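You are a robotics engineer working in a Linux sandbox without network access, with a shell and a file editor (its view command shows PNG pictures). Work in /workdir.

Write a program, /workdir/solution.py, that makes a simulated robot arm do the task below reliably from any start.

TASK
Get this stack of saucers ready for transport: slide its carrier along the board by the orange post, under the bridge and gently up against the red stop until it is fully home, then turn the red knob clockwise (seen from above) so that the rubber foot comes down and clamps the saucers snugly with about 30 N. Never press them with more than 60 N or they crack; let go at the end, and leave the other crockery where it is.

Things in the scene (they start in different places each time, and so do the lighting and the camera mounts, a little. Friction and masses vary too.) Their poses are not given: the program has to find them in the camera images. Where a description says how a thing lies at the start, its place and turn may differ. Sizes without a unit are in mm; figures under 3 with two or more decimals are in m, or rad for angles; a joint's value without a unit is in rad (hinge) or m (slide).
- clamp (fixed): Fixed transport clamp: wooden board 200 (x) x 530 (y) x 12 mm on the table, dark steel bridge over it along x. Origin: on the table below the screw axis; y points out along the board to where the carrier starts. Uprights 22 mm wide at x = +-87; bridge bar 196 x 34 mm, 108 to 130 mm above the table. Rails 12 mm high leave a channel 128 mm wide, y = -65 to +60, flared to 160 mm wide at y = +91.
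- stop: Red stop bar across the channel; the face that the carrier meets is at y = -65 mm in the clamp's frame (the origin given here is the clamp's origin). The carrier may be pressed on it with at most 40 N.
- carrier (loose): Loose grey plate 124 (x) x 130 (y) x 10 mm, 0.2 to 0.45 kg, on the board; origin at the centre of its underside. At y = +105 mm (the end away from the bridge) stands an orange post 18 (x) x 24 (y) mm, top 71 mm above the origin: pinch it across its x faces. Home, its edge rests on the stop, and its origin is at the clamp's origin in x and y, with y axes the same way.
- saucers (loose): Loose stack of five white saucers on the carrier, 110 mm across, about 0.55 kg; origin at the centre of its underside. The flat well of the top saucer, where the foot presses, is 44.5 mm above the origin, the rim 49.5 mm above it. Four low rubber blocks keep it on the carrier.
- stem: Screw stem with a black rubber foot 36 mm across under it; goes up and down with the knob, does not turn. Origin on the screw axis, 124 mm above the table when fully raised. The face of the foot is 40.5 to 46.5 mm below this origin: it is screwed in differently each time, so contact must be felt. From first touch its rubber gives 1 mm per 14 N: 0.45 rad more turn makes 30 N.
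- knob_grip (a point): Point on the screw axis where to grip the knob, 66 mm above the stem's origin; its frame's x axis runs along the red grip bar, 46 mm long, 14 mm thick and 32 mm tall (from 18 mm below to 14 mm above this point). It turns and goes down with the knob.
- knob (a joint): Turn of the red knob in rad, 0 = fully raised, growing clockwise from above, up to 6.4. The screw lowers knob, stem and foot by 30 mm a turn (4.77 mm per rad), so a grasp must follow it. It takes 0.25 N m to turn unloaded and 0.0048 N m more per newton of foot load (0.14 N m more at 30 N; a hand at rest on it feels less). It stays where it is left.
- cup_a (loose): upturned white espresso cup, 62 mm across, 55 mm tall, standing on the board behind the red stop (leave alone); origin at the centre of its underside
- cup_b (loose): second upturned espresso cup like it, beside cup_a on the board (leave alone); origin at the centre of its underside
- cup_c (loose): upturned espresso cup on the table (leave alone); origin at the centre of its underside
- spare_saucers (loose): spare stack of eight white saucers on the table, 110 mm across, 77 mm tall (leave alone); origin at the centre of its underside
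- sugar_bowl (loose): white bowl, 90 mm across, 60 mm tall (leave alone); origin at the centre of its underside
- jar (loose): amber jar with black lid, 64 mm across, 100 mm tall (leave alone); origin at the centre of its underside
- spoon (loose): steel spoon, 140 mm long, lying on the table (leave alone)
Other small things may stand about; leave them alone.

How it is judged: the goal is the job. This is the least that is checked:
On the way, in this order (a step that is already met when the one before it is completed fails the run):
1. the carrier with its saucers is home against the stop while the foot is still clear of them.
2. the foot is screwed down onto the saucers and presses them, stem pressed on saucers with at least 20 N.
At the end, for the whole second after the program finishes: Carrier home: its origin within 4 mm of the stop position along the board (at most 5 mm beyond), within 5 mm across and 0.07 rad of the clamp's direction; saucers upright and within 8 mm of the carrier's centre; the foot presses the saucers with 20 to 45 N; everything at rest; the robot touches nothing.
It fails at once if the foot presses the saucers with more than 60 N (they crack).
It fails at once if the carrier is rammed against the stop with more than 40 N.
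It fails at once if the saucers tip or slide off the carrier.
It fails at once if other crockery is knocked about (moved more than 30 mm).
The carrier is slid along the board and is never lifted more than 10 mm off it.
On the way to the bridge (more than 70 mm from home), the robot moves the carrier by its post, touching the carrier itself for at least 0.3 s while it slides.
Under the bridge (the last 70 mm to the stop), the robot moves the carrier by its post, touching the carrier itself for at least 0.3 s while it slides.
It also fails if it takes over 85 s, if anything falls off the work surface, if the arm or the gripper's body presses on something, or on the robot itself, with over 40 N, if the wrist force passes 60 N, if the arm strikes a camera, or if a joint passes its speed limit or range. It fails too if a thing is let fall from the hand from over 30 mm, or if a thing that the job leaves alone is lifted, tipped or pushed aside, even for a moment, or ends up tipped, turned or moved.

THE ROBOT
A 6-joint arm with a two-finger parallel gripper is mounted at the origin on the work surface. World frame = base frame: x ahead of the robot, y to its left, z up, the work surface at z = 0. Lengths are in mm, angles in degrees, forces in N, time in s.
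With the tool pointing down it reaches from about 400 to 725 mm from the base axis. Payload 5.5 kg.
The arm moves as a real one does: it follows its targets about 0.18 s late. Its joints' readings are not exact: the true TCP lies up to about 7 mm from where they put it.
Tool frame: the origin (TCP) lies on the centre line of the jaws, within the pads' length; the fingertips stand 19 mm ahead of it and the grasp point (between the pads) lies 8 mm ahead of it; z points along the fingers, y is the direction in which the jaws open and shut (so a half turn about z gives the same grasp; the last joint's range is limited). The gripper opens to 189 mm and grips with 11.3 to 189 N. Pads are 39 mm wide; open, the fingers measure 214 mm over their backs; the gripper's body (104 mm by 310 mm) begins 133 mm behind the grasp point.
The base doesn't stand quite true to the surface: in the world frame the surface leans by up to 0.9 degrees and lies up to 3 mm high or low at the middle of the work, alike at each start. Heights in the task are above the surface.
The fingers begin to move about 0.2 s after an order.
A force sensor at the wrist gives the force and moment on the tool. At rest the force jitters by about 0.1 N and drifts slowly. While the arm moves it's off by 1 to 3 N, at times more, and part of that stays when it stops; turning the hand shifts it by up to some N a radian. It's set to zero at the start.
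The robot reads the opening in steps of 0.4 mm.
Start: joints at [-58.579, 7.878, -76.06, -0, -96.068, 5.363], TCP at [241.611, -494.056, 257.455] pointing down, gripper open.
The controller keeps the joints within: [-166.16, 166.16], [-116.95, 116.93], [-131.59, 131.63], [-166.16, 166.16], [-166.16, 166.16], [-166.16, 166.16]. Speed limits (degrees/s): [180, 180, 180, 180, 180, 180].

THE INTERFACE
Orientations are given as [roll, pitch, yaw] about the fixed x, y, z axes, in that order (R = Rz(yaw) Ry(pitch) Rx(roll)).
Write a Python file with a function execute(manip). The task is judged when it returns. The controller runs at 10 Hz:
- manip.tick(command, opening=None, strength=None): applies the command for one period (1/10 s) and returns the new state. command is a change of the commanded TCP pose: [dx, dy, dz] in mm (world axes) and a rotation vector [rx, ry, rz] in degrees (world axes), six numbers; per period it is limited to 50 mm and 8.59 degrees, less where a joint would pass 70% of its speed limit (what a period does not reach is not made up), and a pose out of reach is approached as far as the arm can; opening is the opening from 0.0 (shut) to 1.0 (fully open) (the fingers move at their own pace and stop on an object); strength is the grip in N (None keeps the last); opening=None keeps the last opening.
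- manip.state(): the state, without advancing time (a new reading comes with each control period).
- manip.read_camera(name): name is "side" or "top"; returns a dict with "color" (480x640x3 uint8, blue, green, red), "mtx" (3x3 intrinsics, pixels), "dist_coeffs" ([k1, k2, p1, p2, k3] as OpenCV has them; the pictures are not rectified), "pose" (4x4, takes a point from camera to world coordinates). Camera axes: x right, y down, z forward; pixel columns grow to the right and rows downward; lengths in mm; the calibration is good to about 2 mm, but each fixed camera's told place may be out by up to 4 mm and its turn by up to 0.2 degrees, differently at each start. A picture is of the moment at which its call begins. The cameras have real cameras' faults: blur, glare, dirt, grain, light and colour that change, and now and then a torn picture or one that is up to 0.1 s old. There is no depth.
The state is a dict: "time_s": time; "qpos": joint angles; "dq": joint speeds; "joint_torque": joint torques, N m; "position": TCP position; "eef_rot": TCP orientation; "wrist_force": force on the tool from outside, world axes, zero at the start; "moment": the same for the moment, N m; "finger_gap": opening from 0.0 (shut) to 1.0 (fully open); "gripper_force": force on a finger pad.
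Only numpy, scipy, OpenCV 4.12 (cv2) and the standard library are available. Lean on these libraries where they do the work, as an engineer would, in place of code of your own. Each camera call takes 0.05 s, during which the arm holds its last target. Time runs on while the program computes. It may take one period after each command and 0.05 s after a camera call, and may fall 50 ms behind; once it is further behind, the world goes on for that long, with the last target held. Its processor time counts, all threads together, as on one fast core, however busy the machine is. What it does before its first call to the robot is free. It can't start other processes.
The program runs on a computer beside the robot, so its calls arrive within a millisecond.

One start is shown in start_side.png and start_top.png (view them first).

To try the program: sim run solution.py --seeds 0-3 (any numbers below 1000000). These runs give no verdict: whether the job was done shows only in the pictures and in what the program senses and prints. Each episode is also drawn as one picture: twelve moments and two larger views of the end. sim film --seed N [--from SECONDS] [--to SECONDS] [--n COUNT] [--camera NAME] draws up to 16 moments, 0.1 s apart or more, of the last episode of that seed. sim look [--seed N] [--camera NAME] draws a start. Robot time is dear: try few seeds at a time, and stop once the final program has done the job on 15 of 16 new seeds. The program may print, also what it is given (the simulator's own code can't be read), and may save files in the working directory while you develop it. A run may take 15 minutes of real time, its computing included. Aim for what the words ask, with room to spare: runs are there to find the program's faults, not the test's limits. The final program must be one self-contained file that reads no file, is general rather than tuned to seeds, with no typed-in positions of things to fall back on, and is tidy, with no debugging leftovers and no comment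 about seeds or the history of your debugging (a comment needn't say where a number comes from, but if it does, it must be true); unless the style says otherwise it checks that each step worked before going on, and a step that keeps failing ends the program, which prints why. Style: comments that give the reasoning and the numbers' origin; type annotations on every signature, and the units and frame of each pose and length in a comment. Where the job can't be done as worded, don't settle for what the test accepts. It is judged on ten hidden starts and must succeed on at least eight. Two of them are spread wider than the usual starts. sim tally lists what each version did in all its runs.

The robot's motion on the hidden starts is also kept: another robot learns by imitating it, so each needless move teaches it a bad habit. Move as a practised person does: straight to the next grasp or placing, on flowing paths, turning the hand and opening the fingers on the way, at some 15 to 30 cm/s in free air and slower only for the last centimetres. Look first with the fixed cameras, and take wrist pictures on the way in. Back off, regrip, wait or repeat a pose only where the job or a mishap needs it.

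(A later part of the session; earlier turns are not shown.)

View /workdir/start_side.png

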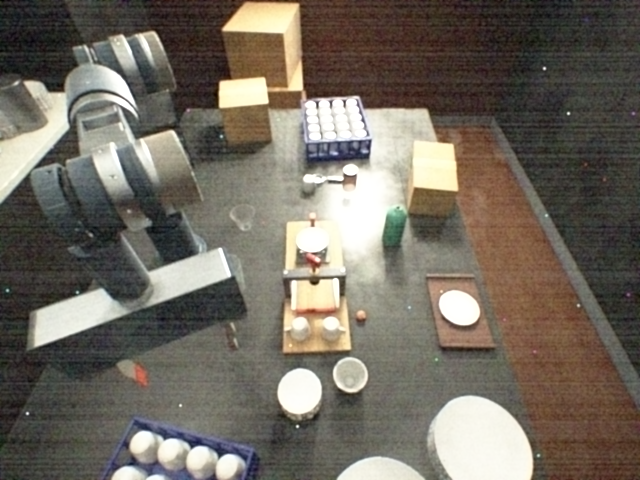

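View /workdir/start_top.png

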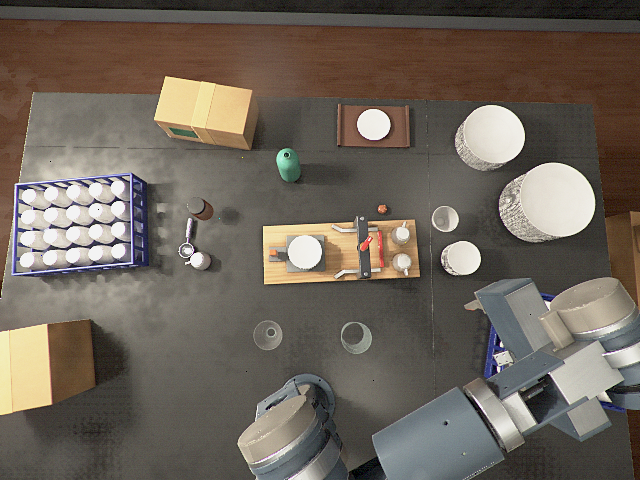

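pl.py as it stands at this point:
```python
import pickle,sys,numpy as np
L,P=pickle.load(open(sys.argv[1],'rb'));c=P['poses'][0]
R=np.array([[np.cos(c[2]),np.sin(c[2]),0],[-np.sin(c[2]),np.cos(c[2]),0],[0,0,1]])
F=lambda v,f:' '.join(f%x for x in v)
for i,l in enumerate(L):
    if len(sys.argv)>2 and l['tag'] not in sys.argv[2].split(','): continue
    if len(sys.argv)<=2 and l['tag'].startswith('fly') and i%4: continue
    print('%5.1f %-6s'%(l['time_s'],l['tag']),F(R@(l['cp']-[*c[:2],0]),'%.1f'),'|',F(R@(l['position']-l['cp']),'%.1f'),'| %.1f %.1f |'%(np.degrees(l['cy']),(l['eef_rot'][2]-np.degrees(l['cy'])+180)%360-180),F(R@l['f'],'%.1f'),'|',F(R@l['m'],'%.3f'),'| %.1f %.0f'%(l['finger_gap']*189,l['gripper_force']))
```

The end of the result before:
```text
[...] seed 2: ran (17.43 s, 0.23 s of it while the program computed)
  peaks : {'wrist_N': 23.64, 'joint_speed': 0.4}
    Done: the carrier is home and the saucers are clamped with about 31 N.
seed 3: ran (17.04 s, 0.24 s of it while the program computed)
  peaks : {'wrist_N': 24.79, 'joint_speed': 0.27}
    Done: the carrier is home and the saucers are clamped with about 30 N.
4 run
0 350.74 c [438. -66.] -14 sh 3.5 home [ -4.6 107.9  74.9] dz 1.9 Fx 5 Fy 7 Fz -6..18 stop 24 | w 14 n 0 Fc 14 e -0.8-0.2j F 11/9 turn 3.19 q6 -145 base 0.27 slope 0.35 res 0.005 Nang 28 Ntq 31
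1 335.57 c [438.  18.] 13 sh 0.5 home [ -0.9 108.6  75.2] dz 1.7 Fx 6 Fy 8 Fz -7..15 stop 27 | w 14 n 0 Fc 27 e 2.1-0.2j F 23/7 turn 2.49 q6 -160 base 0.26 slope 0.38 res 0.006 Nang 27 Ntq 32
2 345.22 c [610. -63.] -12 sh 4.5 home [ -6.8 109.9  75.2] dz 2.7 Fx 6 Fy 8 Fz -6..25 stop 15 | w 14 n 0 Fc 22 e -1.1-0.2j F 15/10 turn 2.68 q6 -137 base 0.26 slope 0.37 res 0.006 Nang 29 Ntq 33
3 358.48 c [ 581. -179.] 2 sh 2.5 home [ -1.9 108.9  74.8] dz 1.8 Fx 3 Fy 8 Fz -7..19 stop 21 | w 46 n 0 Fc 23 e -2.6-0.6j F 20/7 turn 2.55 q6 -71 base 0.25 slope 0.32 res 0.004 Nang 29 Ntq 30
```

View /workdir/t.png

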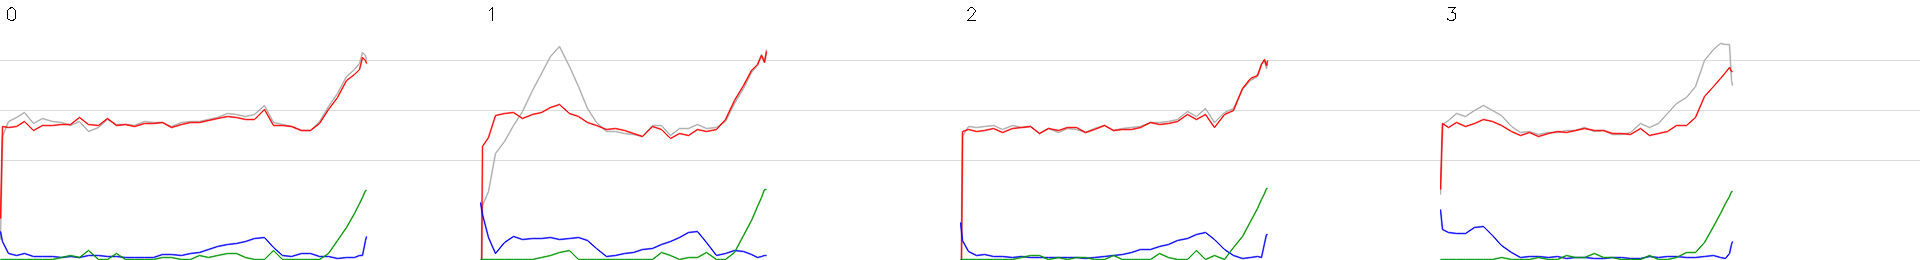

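```bash
cd /workdir; python3 pl.py data/r_335.57.pkl fly,settle,close,post,slide,release,centre,turn | sed -n '36,150p'; python3 pl.py data/r_345.22.pkl post,slide,release | head -34;  python3 pl.py data/r_358.48.pkl turn | tail -14
```

```text
  4.0 fly    5.0 249.6 187.9 | 6.2 -29.0 30.6 | 101.5 -0.6 | -0.6 2.2 0.7 | 0.085 0.065 0.010 | 58.2 0
  4.1 fly    3.1 260.3 170.9 | 5.1 -22.8 32.6 | 101.5 -0.2 | -0.2 1.8 0.3 | 0.091 0.068 0.010 | 58.2 0
  4.2 fly    1.7 268.0 154.3 | 4.0 -17.0 33.0 | 101.5 0.0 | -0.4 1.5 0.1 | 0.089 0.070 0.001 | 58.2 0
  4.3 fly    0.8 273.2 138.8 | 3.1 -12.1 32.1 | 101.5 0.1 | -0.1 1.9 -0.3 | 0.071 0.067 0.024 | 58.2 0
  4.4 fly    0.1 276.7 124.6 | 2.4 -8.1 30.2 | 101.5 0.1 | -0.0 1.9 0.2 | 0.046 0.058 0.017 | 58.2 0
  4.5 fly    -0.3 279.0 112.0 | 1.8 -5.1 27.7 | 101.5 0.1 | -0.1 1.4 0.5 | 0.031 0.069 0.007 | 58.2 0
  4.6 fly    -0.5 280.3 101.1 | 1.3 -3.1 24.1 | 101.5 0.1 | -0.0 0.8 0.2 | 0.018 0.043 0.008 | 58.2 0
  4.7 fly    -0.6 281.0 92.1 | 0.8 -1.9 20.0 | 101.5 0.0 | 0.1 0.6 -0.9 | -0.003 0.043 0.008 | 58.2 0
  4.8 fly    -0.7 281.4 84.8 | 0.4 -1.1 16.1 | 101.5 0.0 | -0.0 0.7 -0.8 | -0.020 0.042 0.009 | 58.2 0
  4.9 fly    -0.7 281.5 79.4 | 0.2 -0.6 12.5 | 101.5 0.0 | -0.1 0.6 -0.4 | -0.020 0.046 -0.001 | 58.2 0
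  5.0 fly    -0.7 281.6 75.9 | 0.1 -0.4 9.1 | 101.5 0.0 | -0.6 0.3 -0.1 | -0.024 0.029 0.006 | 58.2 0
  5.1 fly    -0.7 281.6 74.0 | -0.0 -0.2 5.9 | 101.5 -0.0 | -0.3 1.3 -0.5 | -0.029 0.024 0.007 | 58.2 0
  5.2 settle -0.7 281.6 74.0 | -0.0 -0.2 2.7 | 101.5 -0.0 | -0.0 1.0 -0.0 | -0.008 0.021 0.001 | 58.2 0
  5.3 close  -0.7 281.6 74.0 | -0.1 -0.1 1.2 | 101.5 -0.0 | -0.1 1.0 -0.3 | -0.032 0.021 0.004 | 58.2 0
  5.4 close  -0.7 281.6 74.0 | -0.0 -0.1 0.8 | 101.5 -0.0 | -0.1 1.0 0.3 | -0.017 0.023 0.007 | 58.2 0
  5.5 close  -0.7 281.6 74.0 | -0.0 -0.1 0.6 | 101.5 -0.0 | -0.1 0.1 -0.1 | -0.023 0.009 -0.009 | 39.6 0
  5.6 close  -0.7 281.6 74.0 | -0.0 -0.1 0.5 | 101.5 -0.0 | -2.3 -1.1 -1.1 | -0.282 0.444 -0.065 | 17.8 30
  5.7 post   -0.7 281.6 74.0 | -0.0 -0.1 0.5 | 101.5 -0.0 | -0.9 -0.6 -1.6 | -0.146 0.316 -0.066 | 17.8 30
  5.9 slide  -0.8 279.1 75.4 | 0.0 2.4 -0.9 | 101.5 -0.0 | -0.9 -0.6 -1.7 | -0.147 0.311 -0.067 | 17.8 30
  6.0 slide  -0.8 274.1 75.3 | 0.0 7.4 -0.9 | 101.6 -0.1 | -1.3 7.5 15.4 | 1.942 0.327 -0.100 | 17.8 30
  6.1 slide  -0.8 266.6 75.8 | 0.1 12.5 -1.3 | 101.9 -0.2 | -0.4 6.6 12.3 | 1.627 0.240 -0.060 | 17.8 30
  6.2 slide  -0.7 256.6 76.1 | 0.1 17.2 -1.6 | 102.4 -0.5 | -0.5 5.9 8.6 | 1.351 0.224 -0.046 | 17.8 30
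  6.3 slide  -0.7 245.6 76.3 | 0.4 20.2 -1.8 | 102.8 -0.5 | -0.7 4.2 4.5 | 1.045 0.219 -0.035 | 17.8 30
  6.4 slide  -0.7 234.6 76.4 | 0.6 21.4 -1.8 | 102.8 -0.2 | 1.5 3.2 -1.7 | 0.628 -0.013 0.029 | 17.8 30
  6.5 slide  -0.7 223.6 76.4 | -0.2 20.7 -1.5 | 102.8 -0.0 | -0.1 1.2 -4.3 | 0.425 0.064 0.006 | 17.8 30
  6.6 slide  -0.7 212.6 76.2 | -0.1 20.0 -0.7 | 102.8 0.0 | 0.3 0.6 -4.6 | 0.511 -0.011 0.014 | 17.8 30
  6.7 slide  -0.7 201.6 76.0 | 0.0 19.6 -0.1 | 102.8 0.0 | -0.3 -0.1 -5.0 | 0.548 -0.008 0.010 | 17.8 30
  6.8 slide  -0.7 190.6 75.9 | 0.1 19.3 0.3 | 102.8 -0.0 | -0.1 1.0 -6.6 | 0.573 -0.003 0.017 | 17.8 30
  6.9 slide  -0.7 179.6 75.6 | 0.2 19.1 0.5 | 102.8 -0.0 | -0.4 0.9 -5.5 | 0.576 0.004 0.006 | 17.8 30
  7.0 slide  -0.7 168.6 75.4 | 0.2 19.0 0.6 | 102.8 -0.0 | 0.2 0.6 -5.7 | 0.556 0.019 0.005 | 17.8 30
  7.1 slide  -0.7 157.6 75.2 | 0.2 19.0 0.7 | 102.8 -0.0 | -0.2 1.4 -4.6 | 0.553 0.025 0.024 | 17.8 30
  7.2 slide  -0.7 146.6 75.1 | 0.2 19.1 0.7 | 102.8 -0.0 | 0.0 0.4 -5.5 | 0.533 0.038 0.009 | 17.8 30
  7.3 slide  -0.7 135.6 74.9 | 0.2 19.0 0.8 | 102.8 -0.0 | -0.3 0.8 -4.5 | 0.507 0.037 0.015 | 17.8 30
  7.4 slide  -0.7 127.9 74.7 | 0.2 15.9 0.7 | 102.8 -0.0 | 0.1 0.4 -4.5 | 0.371 0.047 0.014 | 17.8 30
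  7.5 slide  -0.7 122.5 74.5 | 0.1 12.1 0.7 | 102.8 -0.0 | -0.1 -0.0 -4.5 | 0.320 0.044 0.011 | 17.8 30
  7.6 slide  -0.7 118.8 74.4 | 0.0 8.7 0.7 | 102.8 -0.0 | 0.2 0.1 -4.0 | 0.312 0.044 -0.001 | 17.8 30
  7.7 slide  -0.7 116.1 74.2 | -0.0 6.2 0.8 | 102.8 -0.0 | -0.1 1.1 -0.3 | 0.537 0.065 0.004 | 17.8 30
  7.8 slide  -0.7 114.3 74.2 | 0.0 4.4 0.9 | 102.8 -0.0 | -0.3 2.4 2.3 | 0.770 0.072 0.008 | 17.8 30
  7.9 slide  -0.7 113.0 74.2 | 0.1 3.2 0.8 | 102.8 0.0 | -0.1 2.7 4.7 | 0.958 0.078 0.009 | 17.8 30
  8.0 slide  -0.7 112.1 74.3 | 0.1 2.3 0.7 | 102.8 0.0 | -0.0 3.3 5.5 | 1.038 0.073 0.007 | 17.8 30
  8.1 slide  -0.7 111.4 74.5 | 0.1 1.7 0.6 | 102.8 0.0 | 0.1 3.2 4.5 | 0.980 0.086 0.002 | 17.8 30
  8.2 slide  -0.7 110.7 74.6 | 0.1 1.4 0.5 | 102.8 0.0 | 0.1 3.5 4.3 | 0.995 0.083 0.009 | 17.8 30
  8.3 slide  -0.7 110.1 74.7 | 0.1 1.3 0.4 | 102.8 0.0 | -0.0 3.1 4.6 | 0.989 0.087 0.010 | 17.8 30
  8.4 slide  -0.7 109.4 74.8 | 0.1 1.2 0.3 | 102.8 0.0 | -0.0 3.2 3.6 | 0.946 0.095 0.017 | 17.8 30
  8.5 slide  -0.7 108.7 74.9 | 0.1 1.2 0.2 | 102.8 -0.0 | -0.3 2.8 2.6 | 0.867 0.088 0.017 | 17.8 30
  8.6 slide  -0.7 108.0 74.9 | 0.2 1.2 0.2 | 102.8 -0.0 | -0.2 2.6 1.4 | 0.776 0.089 0.026 | 17.8 30
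  8.7 slide  -0.7 107.3 74.9 | -0.0 1.4 0.2 | 102.8 0.0 | -3.3 14.8 1.5 | 4.488 1.043 0.119 | 17.8 30
  8.8 slide  -0.9 107.2 74.9 | 0.0 1.4 0.3 | 102.8 0.1 | -5.6 25.0 4.1 | 7.460 1.669 0.092 | 17.8 30
  8.9 release -0.9 107.2 74.9 | -0.0 1.4 0.4 | 102.8 0.1 | -6.4 27.2 4.4 | 8.143 1.887 0.052 | 17.8 30
  9.0 release -0.9 107.2 74.9 | -0.0 1.4 0.5 | 102.8 0.1 | -6.4 27.4 4.3 | 8.268 1.949 0.021 | 17.8 30
  9.1 release -0.9 107.2 74.9 | -0.2 0.1 0.3 | 102.8 0.0 | 0.1 -0.3 -0.4 | -0.045 0.048 0.015 | 36.5 0
  9.2 fly    -0.9 107.2 80.0 | -0.3 -0.3 -4.8 | 103.6 -0.7 | 0.5 -0.1 -0.5 | -0.009 -0.015 -0.000 | 55.1 0
  9.3 fly    -0.9 107.1 90.8 | -2.6 -0.7 -14.6 | 105.7 -2.4 | 0.8 0.0 -0.6 | 0.003 -0.092 -0.001 | 57.8 0
  9.4 fly    -0.9 106.8 107.5 | -4.9 -0.9 -26.0 | 109.1 -4.5 | -0.3 -0.2 -2.2 | -0.026 0.054 -0.002 | 54.3 0
  9.5 fly    -0.9 105.9 130.2 | -4.2 -0.1 -36.0 | 113.8 -6.6 | -0.5 0.3 -2.3 | 0.001 -0.010 -0.009 | 53.9 0
  9.6 fly    -0.9 104.1 157.7 | -3.9 1.3 -45.3 | 119.3 -8.5 | -0.8 -0.1 -2.0 | 0.012 0.006 -0.005 | 53.9 0
  9.7 fly    -0.9 101.0 185.5 | -3.4 3.2 -49.9 | 125.6 -10.0 | 0.4 -0.1 -0.9 | 0.032 -0.004 -0.006 | 53.9 0
  9.8 fly    -0.9 95.9 213.0 | -3.0 6.0 -51.4 | 132.4 -11.1 | 0.2 -0.2 -0.2 | 0.034 -0.005 -0.004 | 53.9 0
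  9.9 fly    -0.9 87.8 239.2 | -2.6 10.3 -50.5 | 139.3 -11.8 | 0.3 0.6 -0.7 | 0.075 -0.003 -0.006 | 53.9 0
 10.0 fly    -0.9 74.6 260.7 | -2.4 17.3 -45.4 | 146.0 -11.9 | 0.4 0.5 -0.2 | 0.114 -0.015 0.001 | 53.9 0
 10.1 fly    -0.9 54.0 270.0 | -2.0 27.8 -29.8 | 152.3 -11.5 | 0.1 1.0 3.2 | 0.192 0.081 -0.004 | 53.9 0
 10.2 fly    -0.9 33.1 268.3 | -1.9 33.4 -11.2 | 157.9 -10.6 | -0.1 0.6 4.5 | 0.114 0.026 0.000 | 53.9 0
 10.3 fly    -0.9 15.4 262.2 | -1.9 32.6 1.6 | 162.5 -9.2 | 0.4 -1.1 1.8 | -0.036 0.018 -0.003 | 53.9 0
 10.4 fly    -0.9 3.9 250.5 | -3.0 25.9 12.9 | 166.0 -7.5 | -0.5 -1.5 1.1 | -0.179 0.056 -0.003 | 53.9 0
 10.5 fly    -0.9 0.6 236.6 | -1.2 14.5 23.7 | 168.1 -5.4 | 0.3 -2.5 1.9 | -0.247 -0.076 0.004 | 53.9 0
 10.6 fly    -0.9 0.6 224.3 | -0.6 5.7 25.9 | 168.8 -3.1 | -0.2 -2.1 -0.2 | -0.207 0.036 0.013 | 53.9 0
 10.7 fly    -0.9 0.6 214.3 | -0.6 1.8 23.8 | 168.8 -1.3 | -0.6 -1.2 -0.4 | -0.099 0.063 0.001 | 53.9 0
 10.8 fly    -0.9 0.6 206.4 | -0.3 0.5 19.7 | 168.8 -0.5 | -0.5 0.2 -0.6 | -0.038 0.025 -0.002 | 53.9 0
 10.9 fly    -0.9 0.6 200.8 | -0.1 0.0 15.1 | 168.8 -0.2 | -0.1 -0.5 -0.7 | -0.029 0.023 0.004 | 53.9 0
 11.0 fly    -0.9 0.6 197.3 | -0.1 -0.1 10.5 | 168.8 -0.0 | -0.4 -0.5 -0.6 | -0.003 0.016 -0.009 | 53.9 0
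 11.1 fly    -0.9 0.6 196.0 | -0.1 -0.1 6.1 | 168.8 -0.0 | -0.2 -0.4 -1.1 | -0.015 0.021 -0.001 | 53.9 0
 11.2 settle -0.9 0.6 196.0 | -0.1 -0.1 2.8 | 168.8 0.0 | -0.4 -0.6 -0.6 | -0.005 0.027 -0.002 | 53.9 0
 11.3 close  -0.9 0.6 196.0 | -0.1 -0.1 1.3 | 168.8 0.0 | -0.2 -0.4 -0.4 | -0.015 0.032 0.002 | 53.9 0
 11.4 close  -0.9 0.6 196.0 | -0.0 -0.2 0.8 | 168.8 0.0 | -0.3 -0.5 -0.2 | -0.015 0.012 0.003 | 53.9 0
 11.5 close  -0.9 0.6 196.0 | -0.0 -0.2 0.6 | 168.8 0.0 | 0.2 -0.4 0.3 | 0.008 0.015 -0.003 | 35.3 0
 11.6 close  -0.9 0.6 196.0 | -0.6 -2.9 0.7 | 168.8 -0.1 | -15.6 -21.4 4.3 | -6.277 4.647 -0.423 | 15.1 12
 11.7 turn   -1.5 -0.2 195.9 | -0.2 -2.8 0.8 | 166.5 2.2 | -17.5 -14.5 12.7 | -4.414 5.561 -0.371 | 14.0 40
 11.8 turn   -2.2 -0.8 195.8 | 0.3 -2.5 0.8 | 162.0 5.6 | -15.6 -8.7 18.0 | -2.682 4.797 0.107 | 14.0 40
 11.9 turn   -2.9 -1.2 195.7 | 0.7 -2.4 0.6 | 157.4 7.3 | -8.0 -2.8 19.8 | -0.639 2.528 0.135 | 14.0 40
 12.0 turn   -3.2 -1.3 195.8 | 0.8 -2.4 0.3 | 152.8 8.0 | 0.8 2.2 16.6 | 1.008 -0.301 0.211 | 14.0 40
 12.1 turn   -3.0 -1.2 195.7 | 0.8 -2.5 -0.0 | 148.2 8.2 | 2.2 6.3 14.2 | 2.212 -0.865 0.235 | 14.0 40
 12.2 turn   -2.8 -0.9 195.6 | 0.5 -2.8 -0.3 | 143.6 8.3 | 3.6 8.2 9.1 | 2.653 -1.444 0.267 | 14.0 40
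 12.3 turn   -2.5 -0.5 195.4 | 0.3 -3.0 -0.4 | 139.0 8.3 | 5.9 5.2 0.7 | 2.028 -1.940 0.295 | 14.0 40
 12.4 turn   -2.1 -0.3 195.0 | 0.0 -3.2 -0.3 | 134.5 8.3 | 6.4 4.9 -6.4 | 1.888 -2.266 0.336 | 14.0 40
 12.5 turn   -1.7 -0.1 194.5 | -0.3 -3.3 -0.1 | 129.9 8.3 | 6.7 4.9 -12.9 | 1.743 -2.332 0.372 | 14.0 40
 12.6 turn   -1.3 0.2 193.9 | -0.6 -3.4 0.2 | 125.3 8.3 | 6.9 5.1 -17.9 | 1.741 -2.301 0.405 | 14.0 40
 12.7 turn   -0.9 0.4 193.2 | -0.9 -3.6 0.5 | 120.7 8.2 | 6.3 4.9 -21.0 | 1.805 -2.120 0.425 | 14.0 40
 12.8 turn   -0.5 0.6 192.4 | -1.1 -3.8 0.9 | 116.1 8.2 | 5.4 6.1 -16.6 | 2.137 -1.596 0.385 | 14.0 40
 12.9 turn   -0.1 0.8 191.6 | -1.2 -4.0 1.2 | 111.5 8.2 | 3.6 7.6 -10.3 | 2.519 -0.959 0.344 | 14.0 40
 13.0 turn   0.2 1.1 191.1 | -1.3 -4.2 1.4 | 107.0 8.1 | 1.0 7.4 -4.9 | 2.418 -0.341 0.300 | 14.0 40
 13.1 turn   0.4 1.4 190.6 | -1.2 -4.4 1.4 | 102.4 8.1 | -0.1 4.3 -1.1 | 1.300 0.145 0.272 | 14.0 40
 13.2 turn   0.5 1.5 190.2 | -1.2 -4.4 1.5 | 97.8 8.1 | -0.5 1.0 0.3 | 0.272 0.430 0.256 | 14.0 40
 13.3 turn   0.7 1.5 189.8 | -1.1 -4.3 1.4 | 93.2 8.1 | -0.9 -1.1 0.8 | -0.456 0.539 0.255 | 14.0 40
 13.4 turn   0.8 1.4 189.4 | -1.0 -4.2 1.4 | 88.6 8.1 | -1.5 -1.8 1.0 | -0.715 0.546 0.250 | 14.0 40
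 13.5 turn   0.9 1.3 189.1 | -1.0 -4.1 1.4 | 84.0 8.1 | -1.3 -2.4 0.5 | -0.891 0.517 0.248 | 14.0 40
 13.6 turn   0.9 1.1 188.7 | -0.9 -4.0 1.4 | 79.5 8.1 | -0.9 -3.5 0.2 | -1.130 0.457 0.244 | 14.0 40
 13.7 turn   1.0 0.9 188.3 | -0.9 -3.7 1.4 | 74.9 8.1 | -0.8 -4.0 0.0 | -1.479 0.432 0.266 | 14.0 40
 13.8 turn   1.1 0.6 187.9 | -0.8 -3.5 1.4 | 70.3 8.1 | -0.4 -5.7 -0.5 | -1.902 0.417 0.267 | 14.0 40
 13.9 turn   1.2 0.3 187.6 | -0.8 -3.2 1.4 | 65.7 8.2 | -0.8 -6.8 -0.1 | -2.397 0.459 0.248 | 14.0 40
 14.0 turn   1.3 -0.1 187.2 | -0.7 -2.8 1.4 | 61.1 8.2 | -1.0 -8.7 -0.0 | -2.972 0.518 0.261 | 14.0 40
 14.1 turn   1.4 -0.6 186.8 | -0.6 -2.4 1.4 | 56.5 8.2 | -1.0 -10.6 0.1 | -3.602 0.596 0.260 | 14.0 40
 14.2 turn   1.4 -1.1 186.4 | -0.6 -1.9 1.4 | 52.0 8.3 | -1.3 -10.9 1.0 | -3.698 0.608 0.269 | 14.0 40
 14.3 turn   1.5 -1.7 186.0 | -0.5 -1.6 1.4 | 47.4 8.3 | -1.0 -6.7 0.7 | -2.206 0.480 0.261 | 14.0 40
 14.4 turn   1.5 -2.1 185.7 | -0.4 -1.5 1.4 | 42.8 8.3 | -0.2 -1.4 -0.2 | -0.641 0.342 0.263 | 14.0 40
 14.5 turn   1.5 -2.3 185.3 | -0.4 -1.6 1.4 | 38.2 8.3 | 0.1 2.1 -0.1 | 0.539 0.226 0.276 | 14.0 40
 14.6 turn   1.6 -2.4 184.9 | -0.4 -1.7 1.4 | 33.6 8.4 | 0.5 3.3 0.2 | 1.002 0.174 0.310 | 14.0 40
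 14.7 turn   1.6 -2.4 184.6 | -0.3 -1.9 1.3 | 29.9 7.6 | 0.1 2.8 0.3 | 0.889 0.172 0.340 | 14.0 40
 14.8 turn   1.7 -2.3 184.4 | -0.3 -2.0 1.2 | 27.9 5.5 | 0.6 1.8 0.2 | 0.529 0.209 0.373 | 14.0 40
 14.9 turn   1.7 -2.3 184.4 | -0.3 -2.1 1.0 | 26.8 3.7 | 0.0 0.5 0.2 | 0.126 0.220 0.388 | 14.0 40
 15.0 turn   1.7 -2.3 184.3 | -0.3 -2.1 0.9 | 25.6 2.8 | 0.3 -1.0 -0.0 | -0.177 0.241 0.409 | 14.0 40
 15.1 release 1.7 -2.3 184.3 | -0.3 -2.2 0.8 | 25.6 1.3 | -0.1 -1.3 0.3 | -0.317 0.311 0.394 | 14.0 40
 15.2 release 1.7 -2.3 184.3 | -0.3 -2.2 0.7 | 25.6 0.5 | -0.2 -1.4 -0.2 | -0.395 0.374 0.419 | 14.0 40
 15.3 release 1.7 -2.3 184.3 | 0.0 -1.2 0.6 | 25.6 0.2 | 0.8 0.0 -0.0 | 0.037 0.019 0.025 | 32.6 0
 15.4 fly    1.7 -2.3 187.4 | 0.0 -0.8 -2.6 | 25.6 0.1 | 0.8 -0.1 0.2 | -0.009 0.027 0.013 | 50.8 0
 15.5 fly    1.7 -2.3 196.2 | -0.0 -0.6 -11.4 | 25.6 0.0 | 2.7 0.0 0.1 | -0.014 -0.224 0.010 | 53.5 0
  5.5 post   11.2 289.8 74.0 | -0.0 -0.1 0.5 | 73.2 -0.0 | -0.5 -0.2 -0.6 | -0.156 0.084 -0.064 | 18.6 30
  5.7 slide  11.0 287.3 75.5 | 0.2 2.5 -1.0 | 73.2 -0.1 | 1.1 0.9 3.5 | 0.248 -0.378 -0.056 | 18.6 30
  5.8 slide  9.9 282.3 75.5 | 1.3 7.4 -1.2 | 73.6 -0.4 | 2.8 4.4 25.4 | 1.096 -0.852 -0.075 | 18.6 30
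  5.9 slide  6.5 274.8 76.3 | 3.6 13.6 -1.9 | 74.7 -1.1 | 1.7 8.2 20.9 | 2.195 -0.528 -0.017 | 18.6 30
  6.0 slide  0.6 264.8 76.9 | 6.8 18.4 -2.4 | 76.7 -2.3 | 1.6 7.5 16.6 | 1.838 -0.555 0.032 | 18.6 30
  6.1 slide  -3.8 253.8 77.3 | 6.8 21.1 -2.8 | 78.1 -2.4 | 1.1 5.1 10.1 | 1.431 -0.419 0.033 | 18.6 30
  6.2 slide  -4.1 242.8 77.6 | 2.4 22.0 -3.1 | 78.2 -1.2 | -0.1 3.6 5.2 | 1.093 -0.199 0.024 | 18.6 30
  6.3 slide  -4.1 231.8 77.7 | -0.4 22.0 -3.2 | 78.2 -0.3 | -0.4 3.1 -1.1 | 0.822 -0.125 -0.002 | 18.6 30
  6.4 slide  -4.1 220.8 77.7 | -1.4 20.8 -2.8 | 78.2 -0.0 | -0.5 0.8 -5.4 | 0.465 -0.112 0.024 | 18.6 30
  6.5 slide  -4.2 209.8 77.5 | -0.9 20.1 -1.5 | 78.2 0.0 | 1.5 1.0 -4.8 | 0.462 -0.098 -0.069 | 18.2 30
  6.6 slide  -4.1 198.8 77.3 | -0.7 19.4 -0.6 | 78.2 -0.0 | -1.6 0.3 -5.5 | 0.618 0.166 -0.113 | 17.8 30
  6.7 slide  -4.2 187.8 77.1 | -0.4 19.1 -0.0 | 78.2 -0.0 | -1.1 1.5 -5.9 | 0.692 0.456 -0.205 | 18.2 30
  6.8 slide  -4.2 176.8 76.9 | -0.2 18.9 0.3 | 78.2 -0.0 | -2.3 1.4 -5.1 | 0.743 0.713 -0.287 | 18.2 30
  6.9 slide  -4.3 165.8 76.7 | -0.1 18.9 0.5 | 78.2 -0.0 | -3.4 1.8 -4.6 | 0.789 0.976 -0.338 | 18.2 30
  7.0 slide  -4.5 154.8 76.5 | -0.0 18.9 0.6 | 78.2 -0.0 | -4.5 2.3 -4.9 | 0.828 1.229 -0.381 | 18.2 30
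  7.1 slide  -4.7 143.8 76.4 | 0.1 19.0 0.6 | 78.2 -0.0 | -4.3 2.5 -4.5 | 0.859 1.480 -0.395 | 18.2 30
  7.2 slide  -4.9 133.6 76.2 | 0.0 18.1 0.6 | 78.2 -0.0 | -5.6 1.8 -4.2 | 0.854 1.618 -0.389 | 18.2 30
  7.3 slide  -5.2 126.5 76.0 | 0.0 14.8 0.6 | 78.2 -0.0 | -5.8 1.9 -4.8 | 0.752 1.659 -0.334 | 18.2 30
  7.4 slide  -5.5 121.6 75.9 | 0.0 11.0 0.6 | 78.2 -0.0 | -5.2 1.0 -4.0 | 0.703 1.573 -0.266 | 18.2 30
  7.5 slide  -5.8 118.1 75.7 | 0.0 7.8 0.6 | 78.2 -0.0 | -4.5 1.1 -4.1 | 0.686 1.423 -0.221 | 18.2 30
  7.6 slide  -6.0 115.7 75.6 | 0.1 5.4 0.6 | 78.2 -0.0 | -4.5 1.4 -4.5 | 0.682 1.317 -0.171 | 17.8 30
  7.7 slide  -6.2 114.0 75.4 | 0.2 3.9 0.6 | 78.2 0.0 | -4.4 1.6 -4.6 | 0.697 1.255 -0.146 | 17.8 30
  7.8 slide  -6.4 112.8 75.2 | 0.3 2.8 0.7 | 78.2 0.0 | -3.9 1.3 -4.3 | 0.688 1.108 -0.117 | 17.8 30
  7.9 slide  -6.6 111.9 75.1 | 0.5 2.0 0.7 | 78.2 0.0 | -3.4 1.3 -4.3 | 0.646 0.909 -0.099 | 17.8 30
  8.0 slide  -6.8 111.2 74.9 | 0.5 1.5 0.7 | 78.2 0.0 | -2.4 1.5 -4.1 | 0.599 0.652 -0.064 | 17.8 30
  8.1 slide  -6.9 110.5 74.8 | 0.6 1.4 0.8 | 78.2 0.0 | -1.5 1.4 -3.9 | 0.522 0.332 -0.036 | 17.8 30
  8.2 slide  -7.0 109.8 74.6 | 0.6 1.3 0.8 | 78.2 0.0 | -0.5 1.4 -3.9 | 0.471 0.046 -0.001 | 17.8 30
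  8.3 slide  -7.0 109.1 74.5 | 0.5 1.3 0.8 | 78.2 0.0 | 0.0 1.3 -4.1 | 0.441 -0.058 0.026 | 17.8 30
  8.4 slide  -7.0 108.4 74.3 | 0.4 1.7 0.9 | 78.2 0.0 | -2.4 9.2 -1.0 | 2.742 0.686 0.055 | 17.8 30
  8.5 slide  -7.1 108.2 74.3 | 0.3 1.7 1.0 | 78.2 0.0 | -4.2 13.3 0.3 | 3.922 1.217 -0.005 | 17.8 30
  8.6 release -7.1 108.2 74.3 | 0.2 1.7 1.0 | 78.2 0.1 | -5.2 14.8 0.8 | 4.436 1.541 -0.012 | 17.8 30
  8.7 release -7.1 108.2 74.3 | 0.2 1.7 1.0 | 78.2 0.1 | -5.1 15.4 0.8 | 4.598 1.535 -0.018 | 17.8 30
  8.8 release -7.1 108.2 74.3 | 0.4 0.4 0.9 | 78.2 0.0 | 0.4 -0.5 0.3 | -0.057 0.027 -0.001 | 36.5 0
 15.1 release -10.2 4.1 183.4 | 0.6 -4.3 0.8 | -17.3 0.9 | 1.9 -9.5 -0.8 | -3.134 -0.354 0.381 | 14.0 40
 13.3 turn   -4.0 8.5 188.0 | -1.2 -3.2 1.0 | -39.5 7.9 | -0.4 -0.1 0.6 | -0.359 0.406 0.248 | 45.8 40
 13.4 turn   -3.9 8.6 187.7 | -1.2 -3.2 1.0 | -44.1 7.9 | 0.1 0.2 -0.5 | -0.316 0.377 0.252 | 45.8 40
 13.5 turn   -3.8 8.8 187.3 | -1.3 -3.2 1.0 | -48.6 7.9 | -0.3 -0.0 -2.3 | -0.270 0.327 0.271 | 45.8 40
 13.6 turn   -3.7 9.0 186.9 | -1.3 -3.2 1.1 | -53.2 7.9 | 0.9 -0.1 -2.9 | -0.259 0.278 0.263 | 45.8 40
 13.7 turn   -3.5 9.1 186.4 | -1.4 -3.1 1.1 | -57.8 7.9 | 0.3 -0.5 -4.3 | -0.235 0.242 0.271 | 45.8 40
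 13.8 turn   -3.3 9.2 185.9 | -1.4 -3.1 1.2 | -62.4 7.9 | 0.9 -0.5 -7.2 | -0.226 0.188 0.290 | 45.8 40
 13.9 turn   -3.1 9.3 185.4 | -1.5 -3.1 1.4 | -67.0 7.9 | 0.8 0.0 -9.1 | -0.185 0.153 0.311 | 45.8 40
 14.0 turn   -2.9 9.5 184.9 | -1.6 -3.0 1.6 | -71.6 7.9 | 0.6 0.4 -11.1 | -0.136 0.125 0.322 | 45.8 40
 14.1 turn   -2.7 9.6 184.3 | -1.6 -3.0 1.8 | -76.1 7.9 | 0.4 -0.3 -12.8 | -0.142 0.133 0.344 | 45.8 40
 14.2 turn   -2.5 9.6 183.6 | -1.7 -3.0 2.1 | -80.7 7.9 | 0.9 -0.6 -14.7 | -0.146 0.190 0.396 | 45.8 40
 14.3 turn   -2.3 9.7 183.1 | -1.6 -2.9 2.2 | -83.4 6.1 | 1.4 -0.5 -15.0 | -0.119 0.282 0.419 | 45.8 40
 14.4 turn   -2.2 9.7 182.7 | -1.6 -2.9 2.4 | -85.0 4.1 | 0.6 -0.2 -14.2 | -0.053 0.430 0.431 | 45.8 40
 14.5 turn   -2.1 9.7 182.3 | -1.6 -2.8 2.5 | -86.1 2.8 | -0.3 -0.1 -12.3 | 0.022 0.636 0.430 | 45.8 40
 14.6 turn   -2.1 9.7 181.9 | -1.5 -2.8 2.7 | -87.3 2.2 | -1.8 -1.3 -11.0 | -0.206 1.116 0.430 | 45.8 40
```

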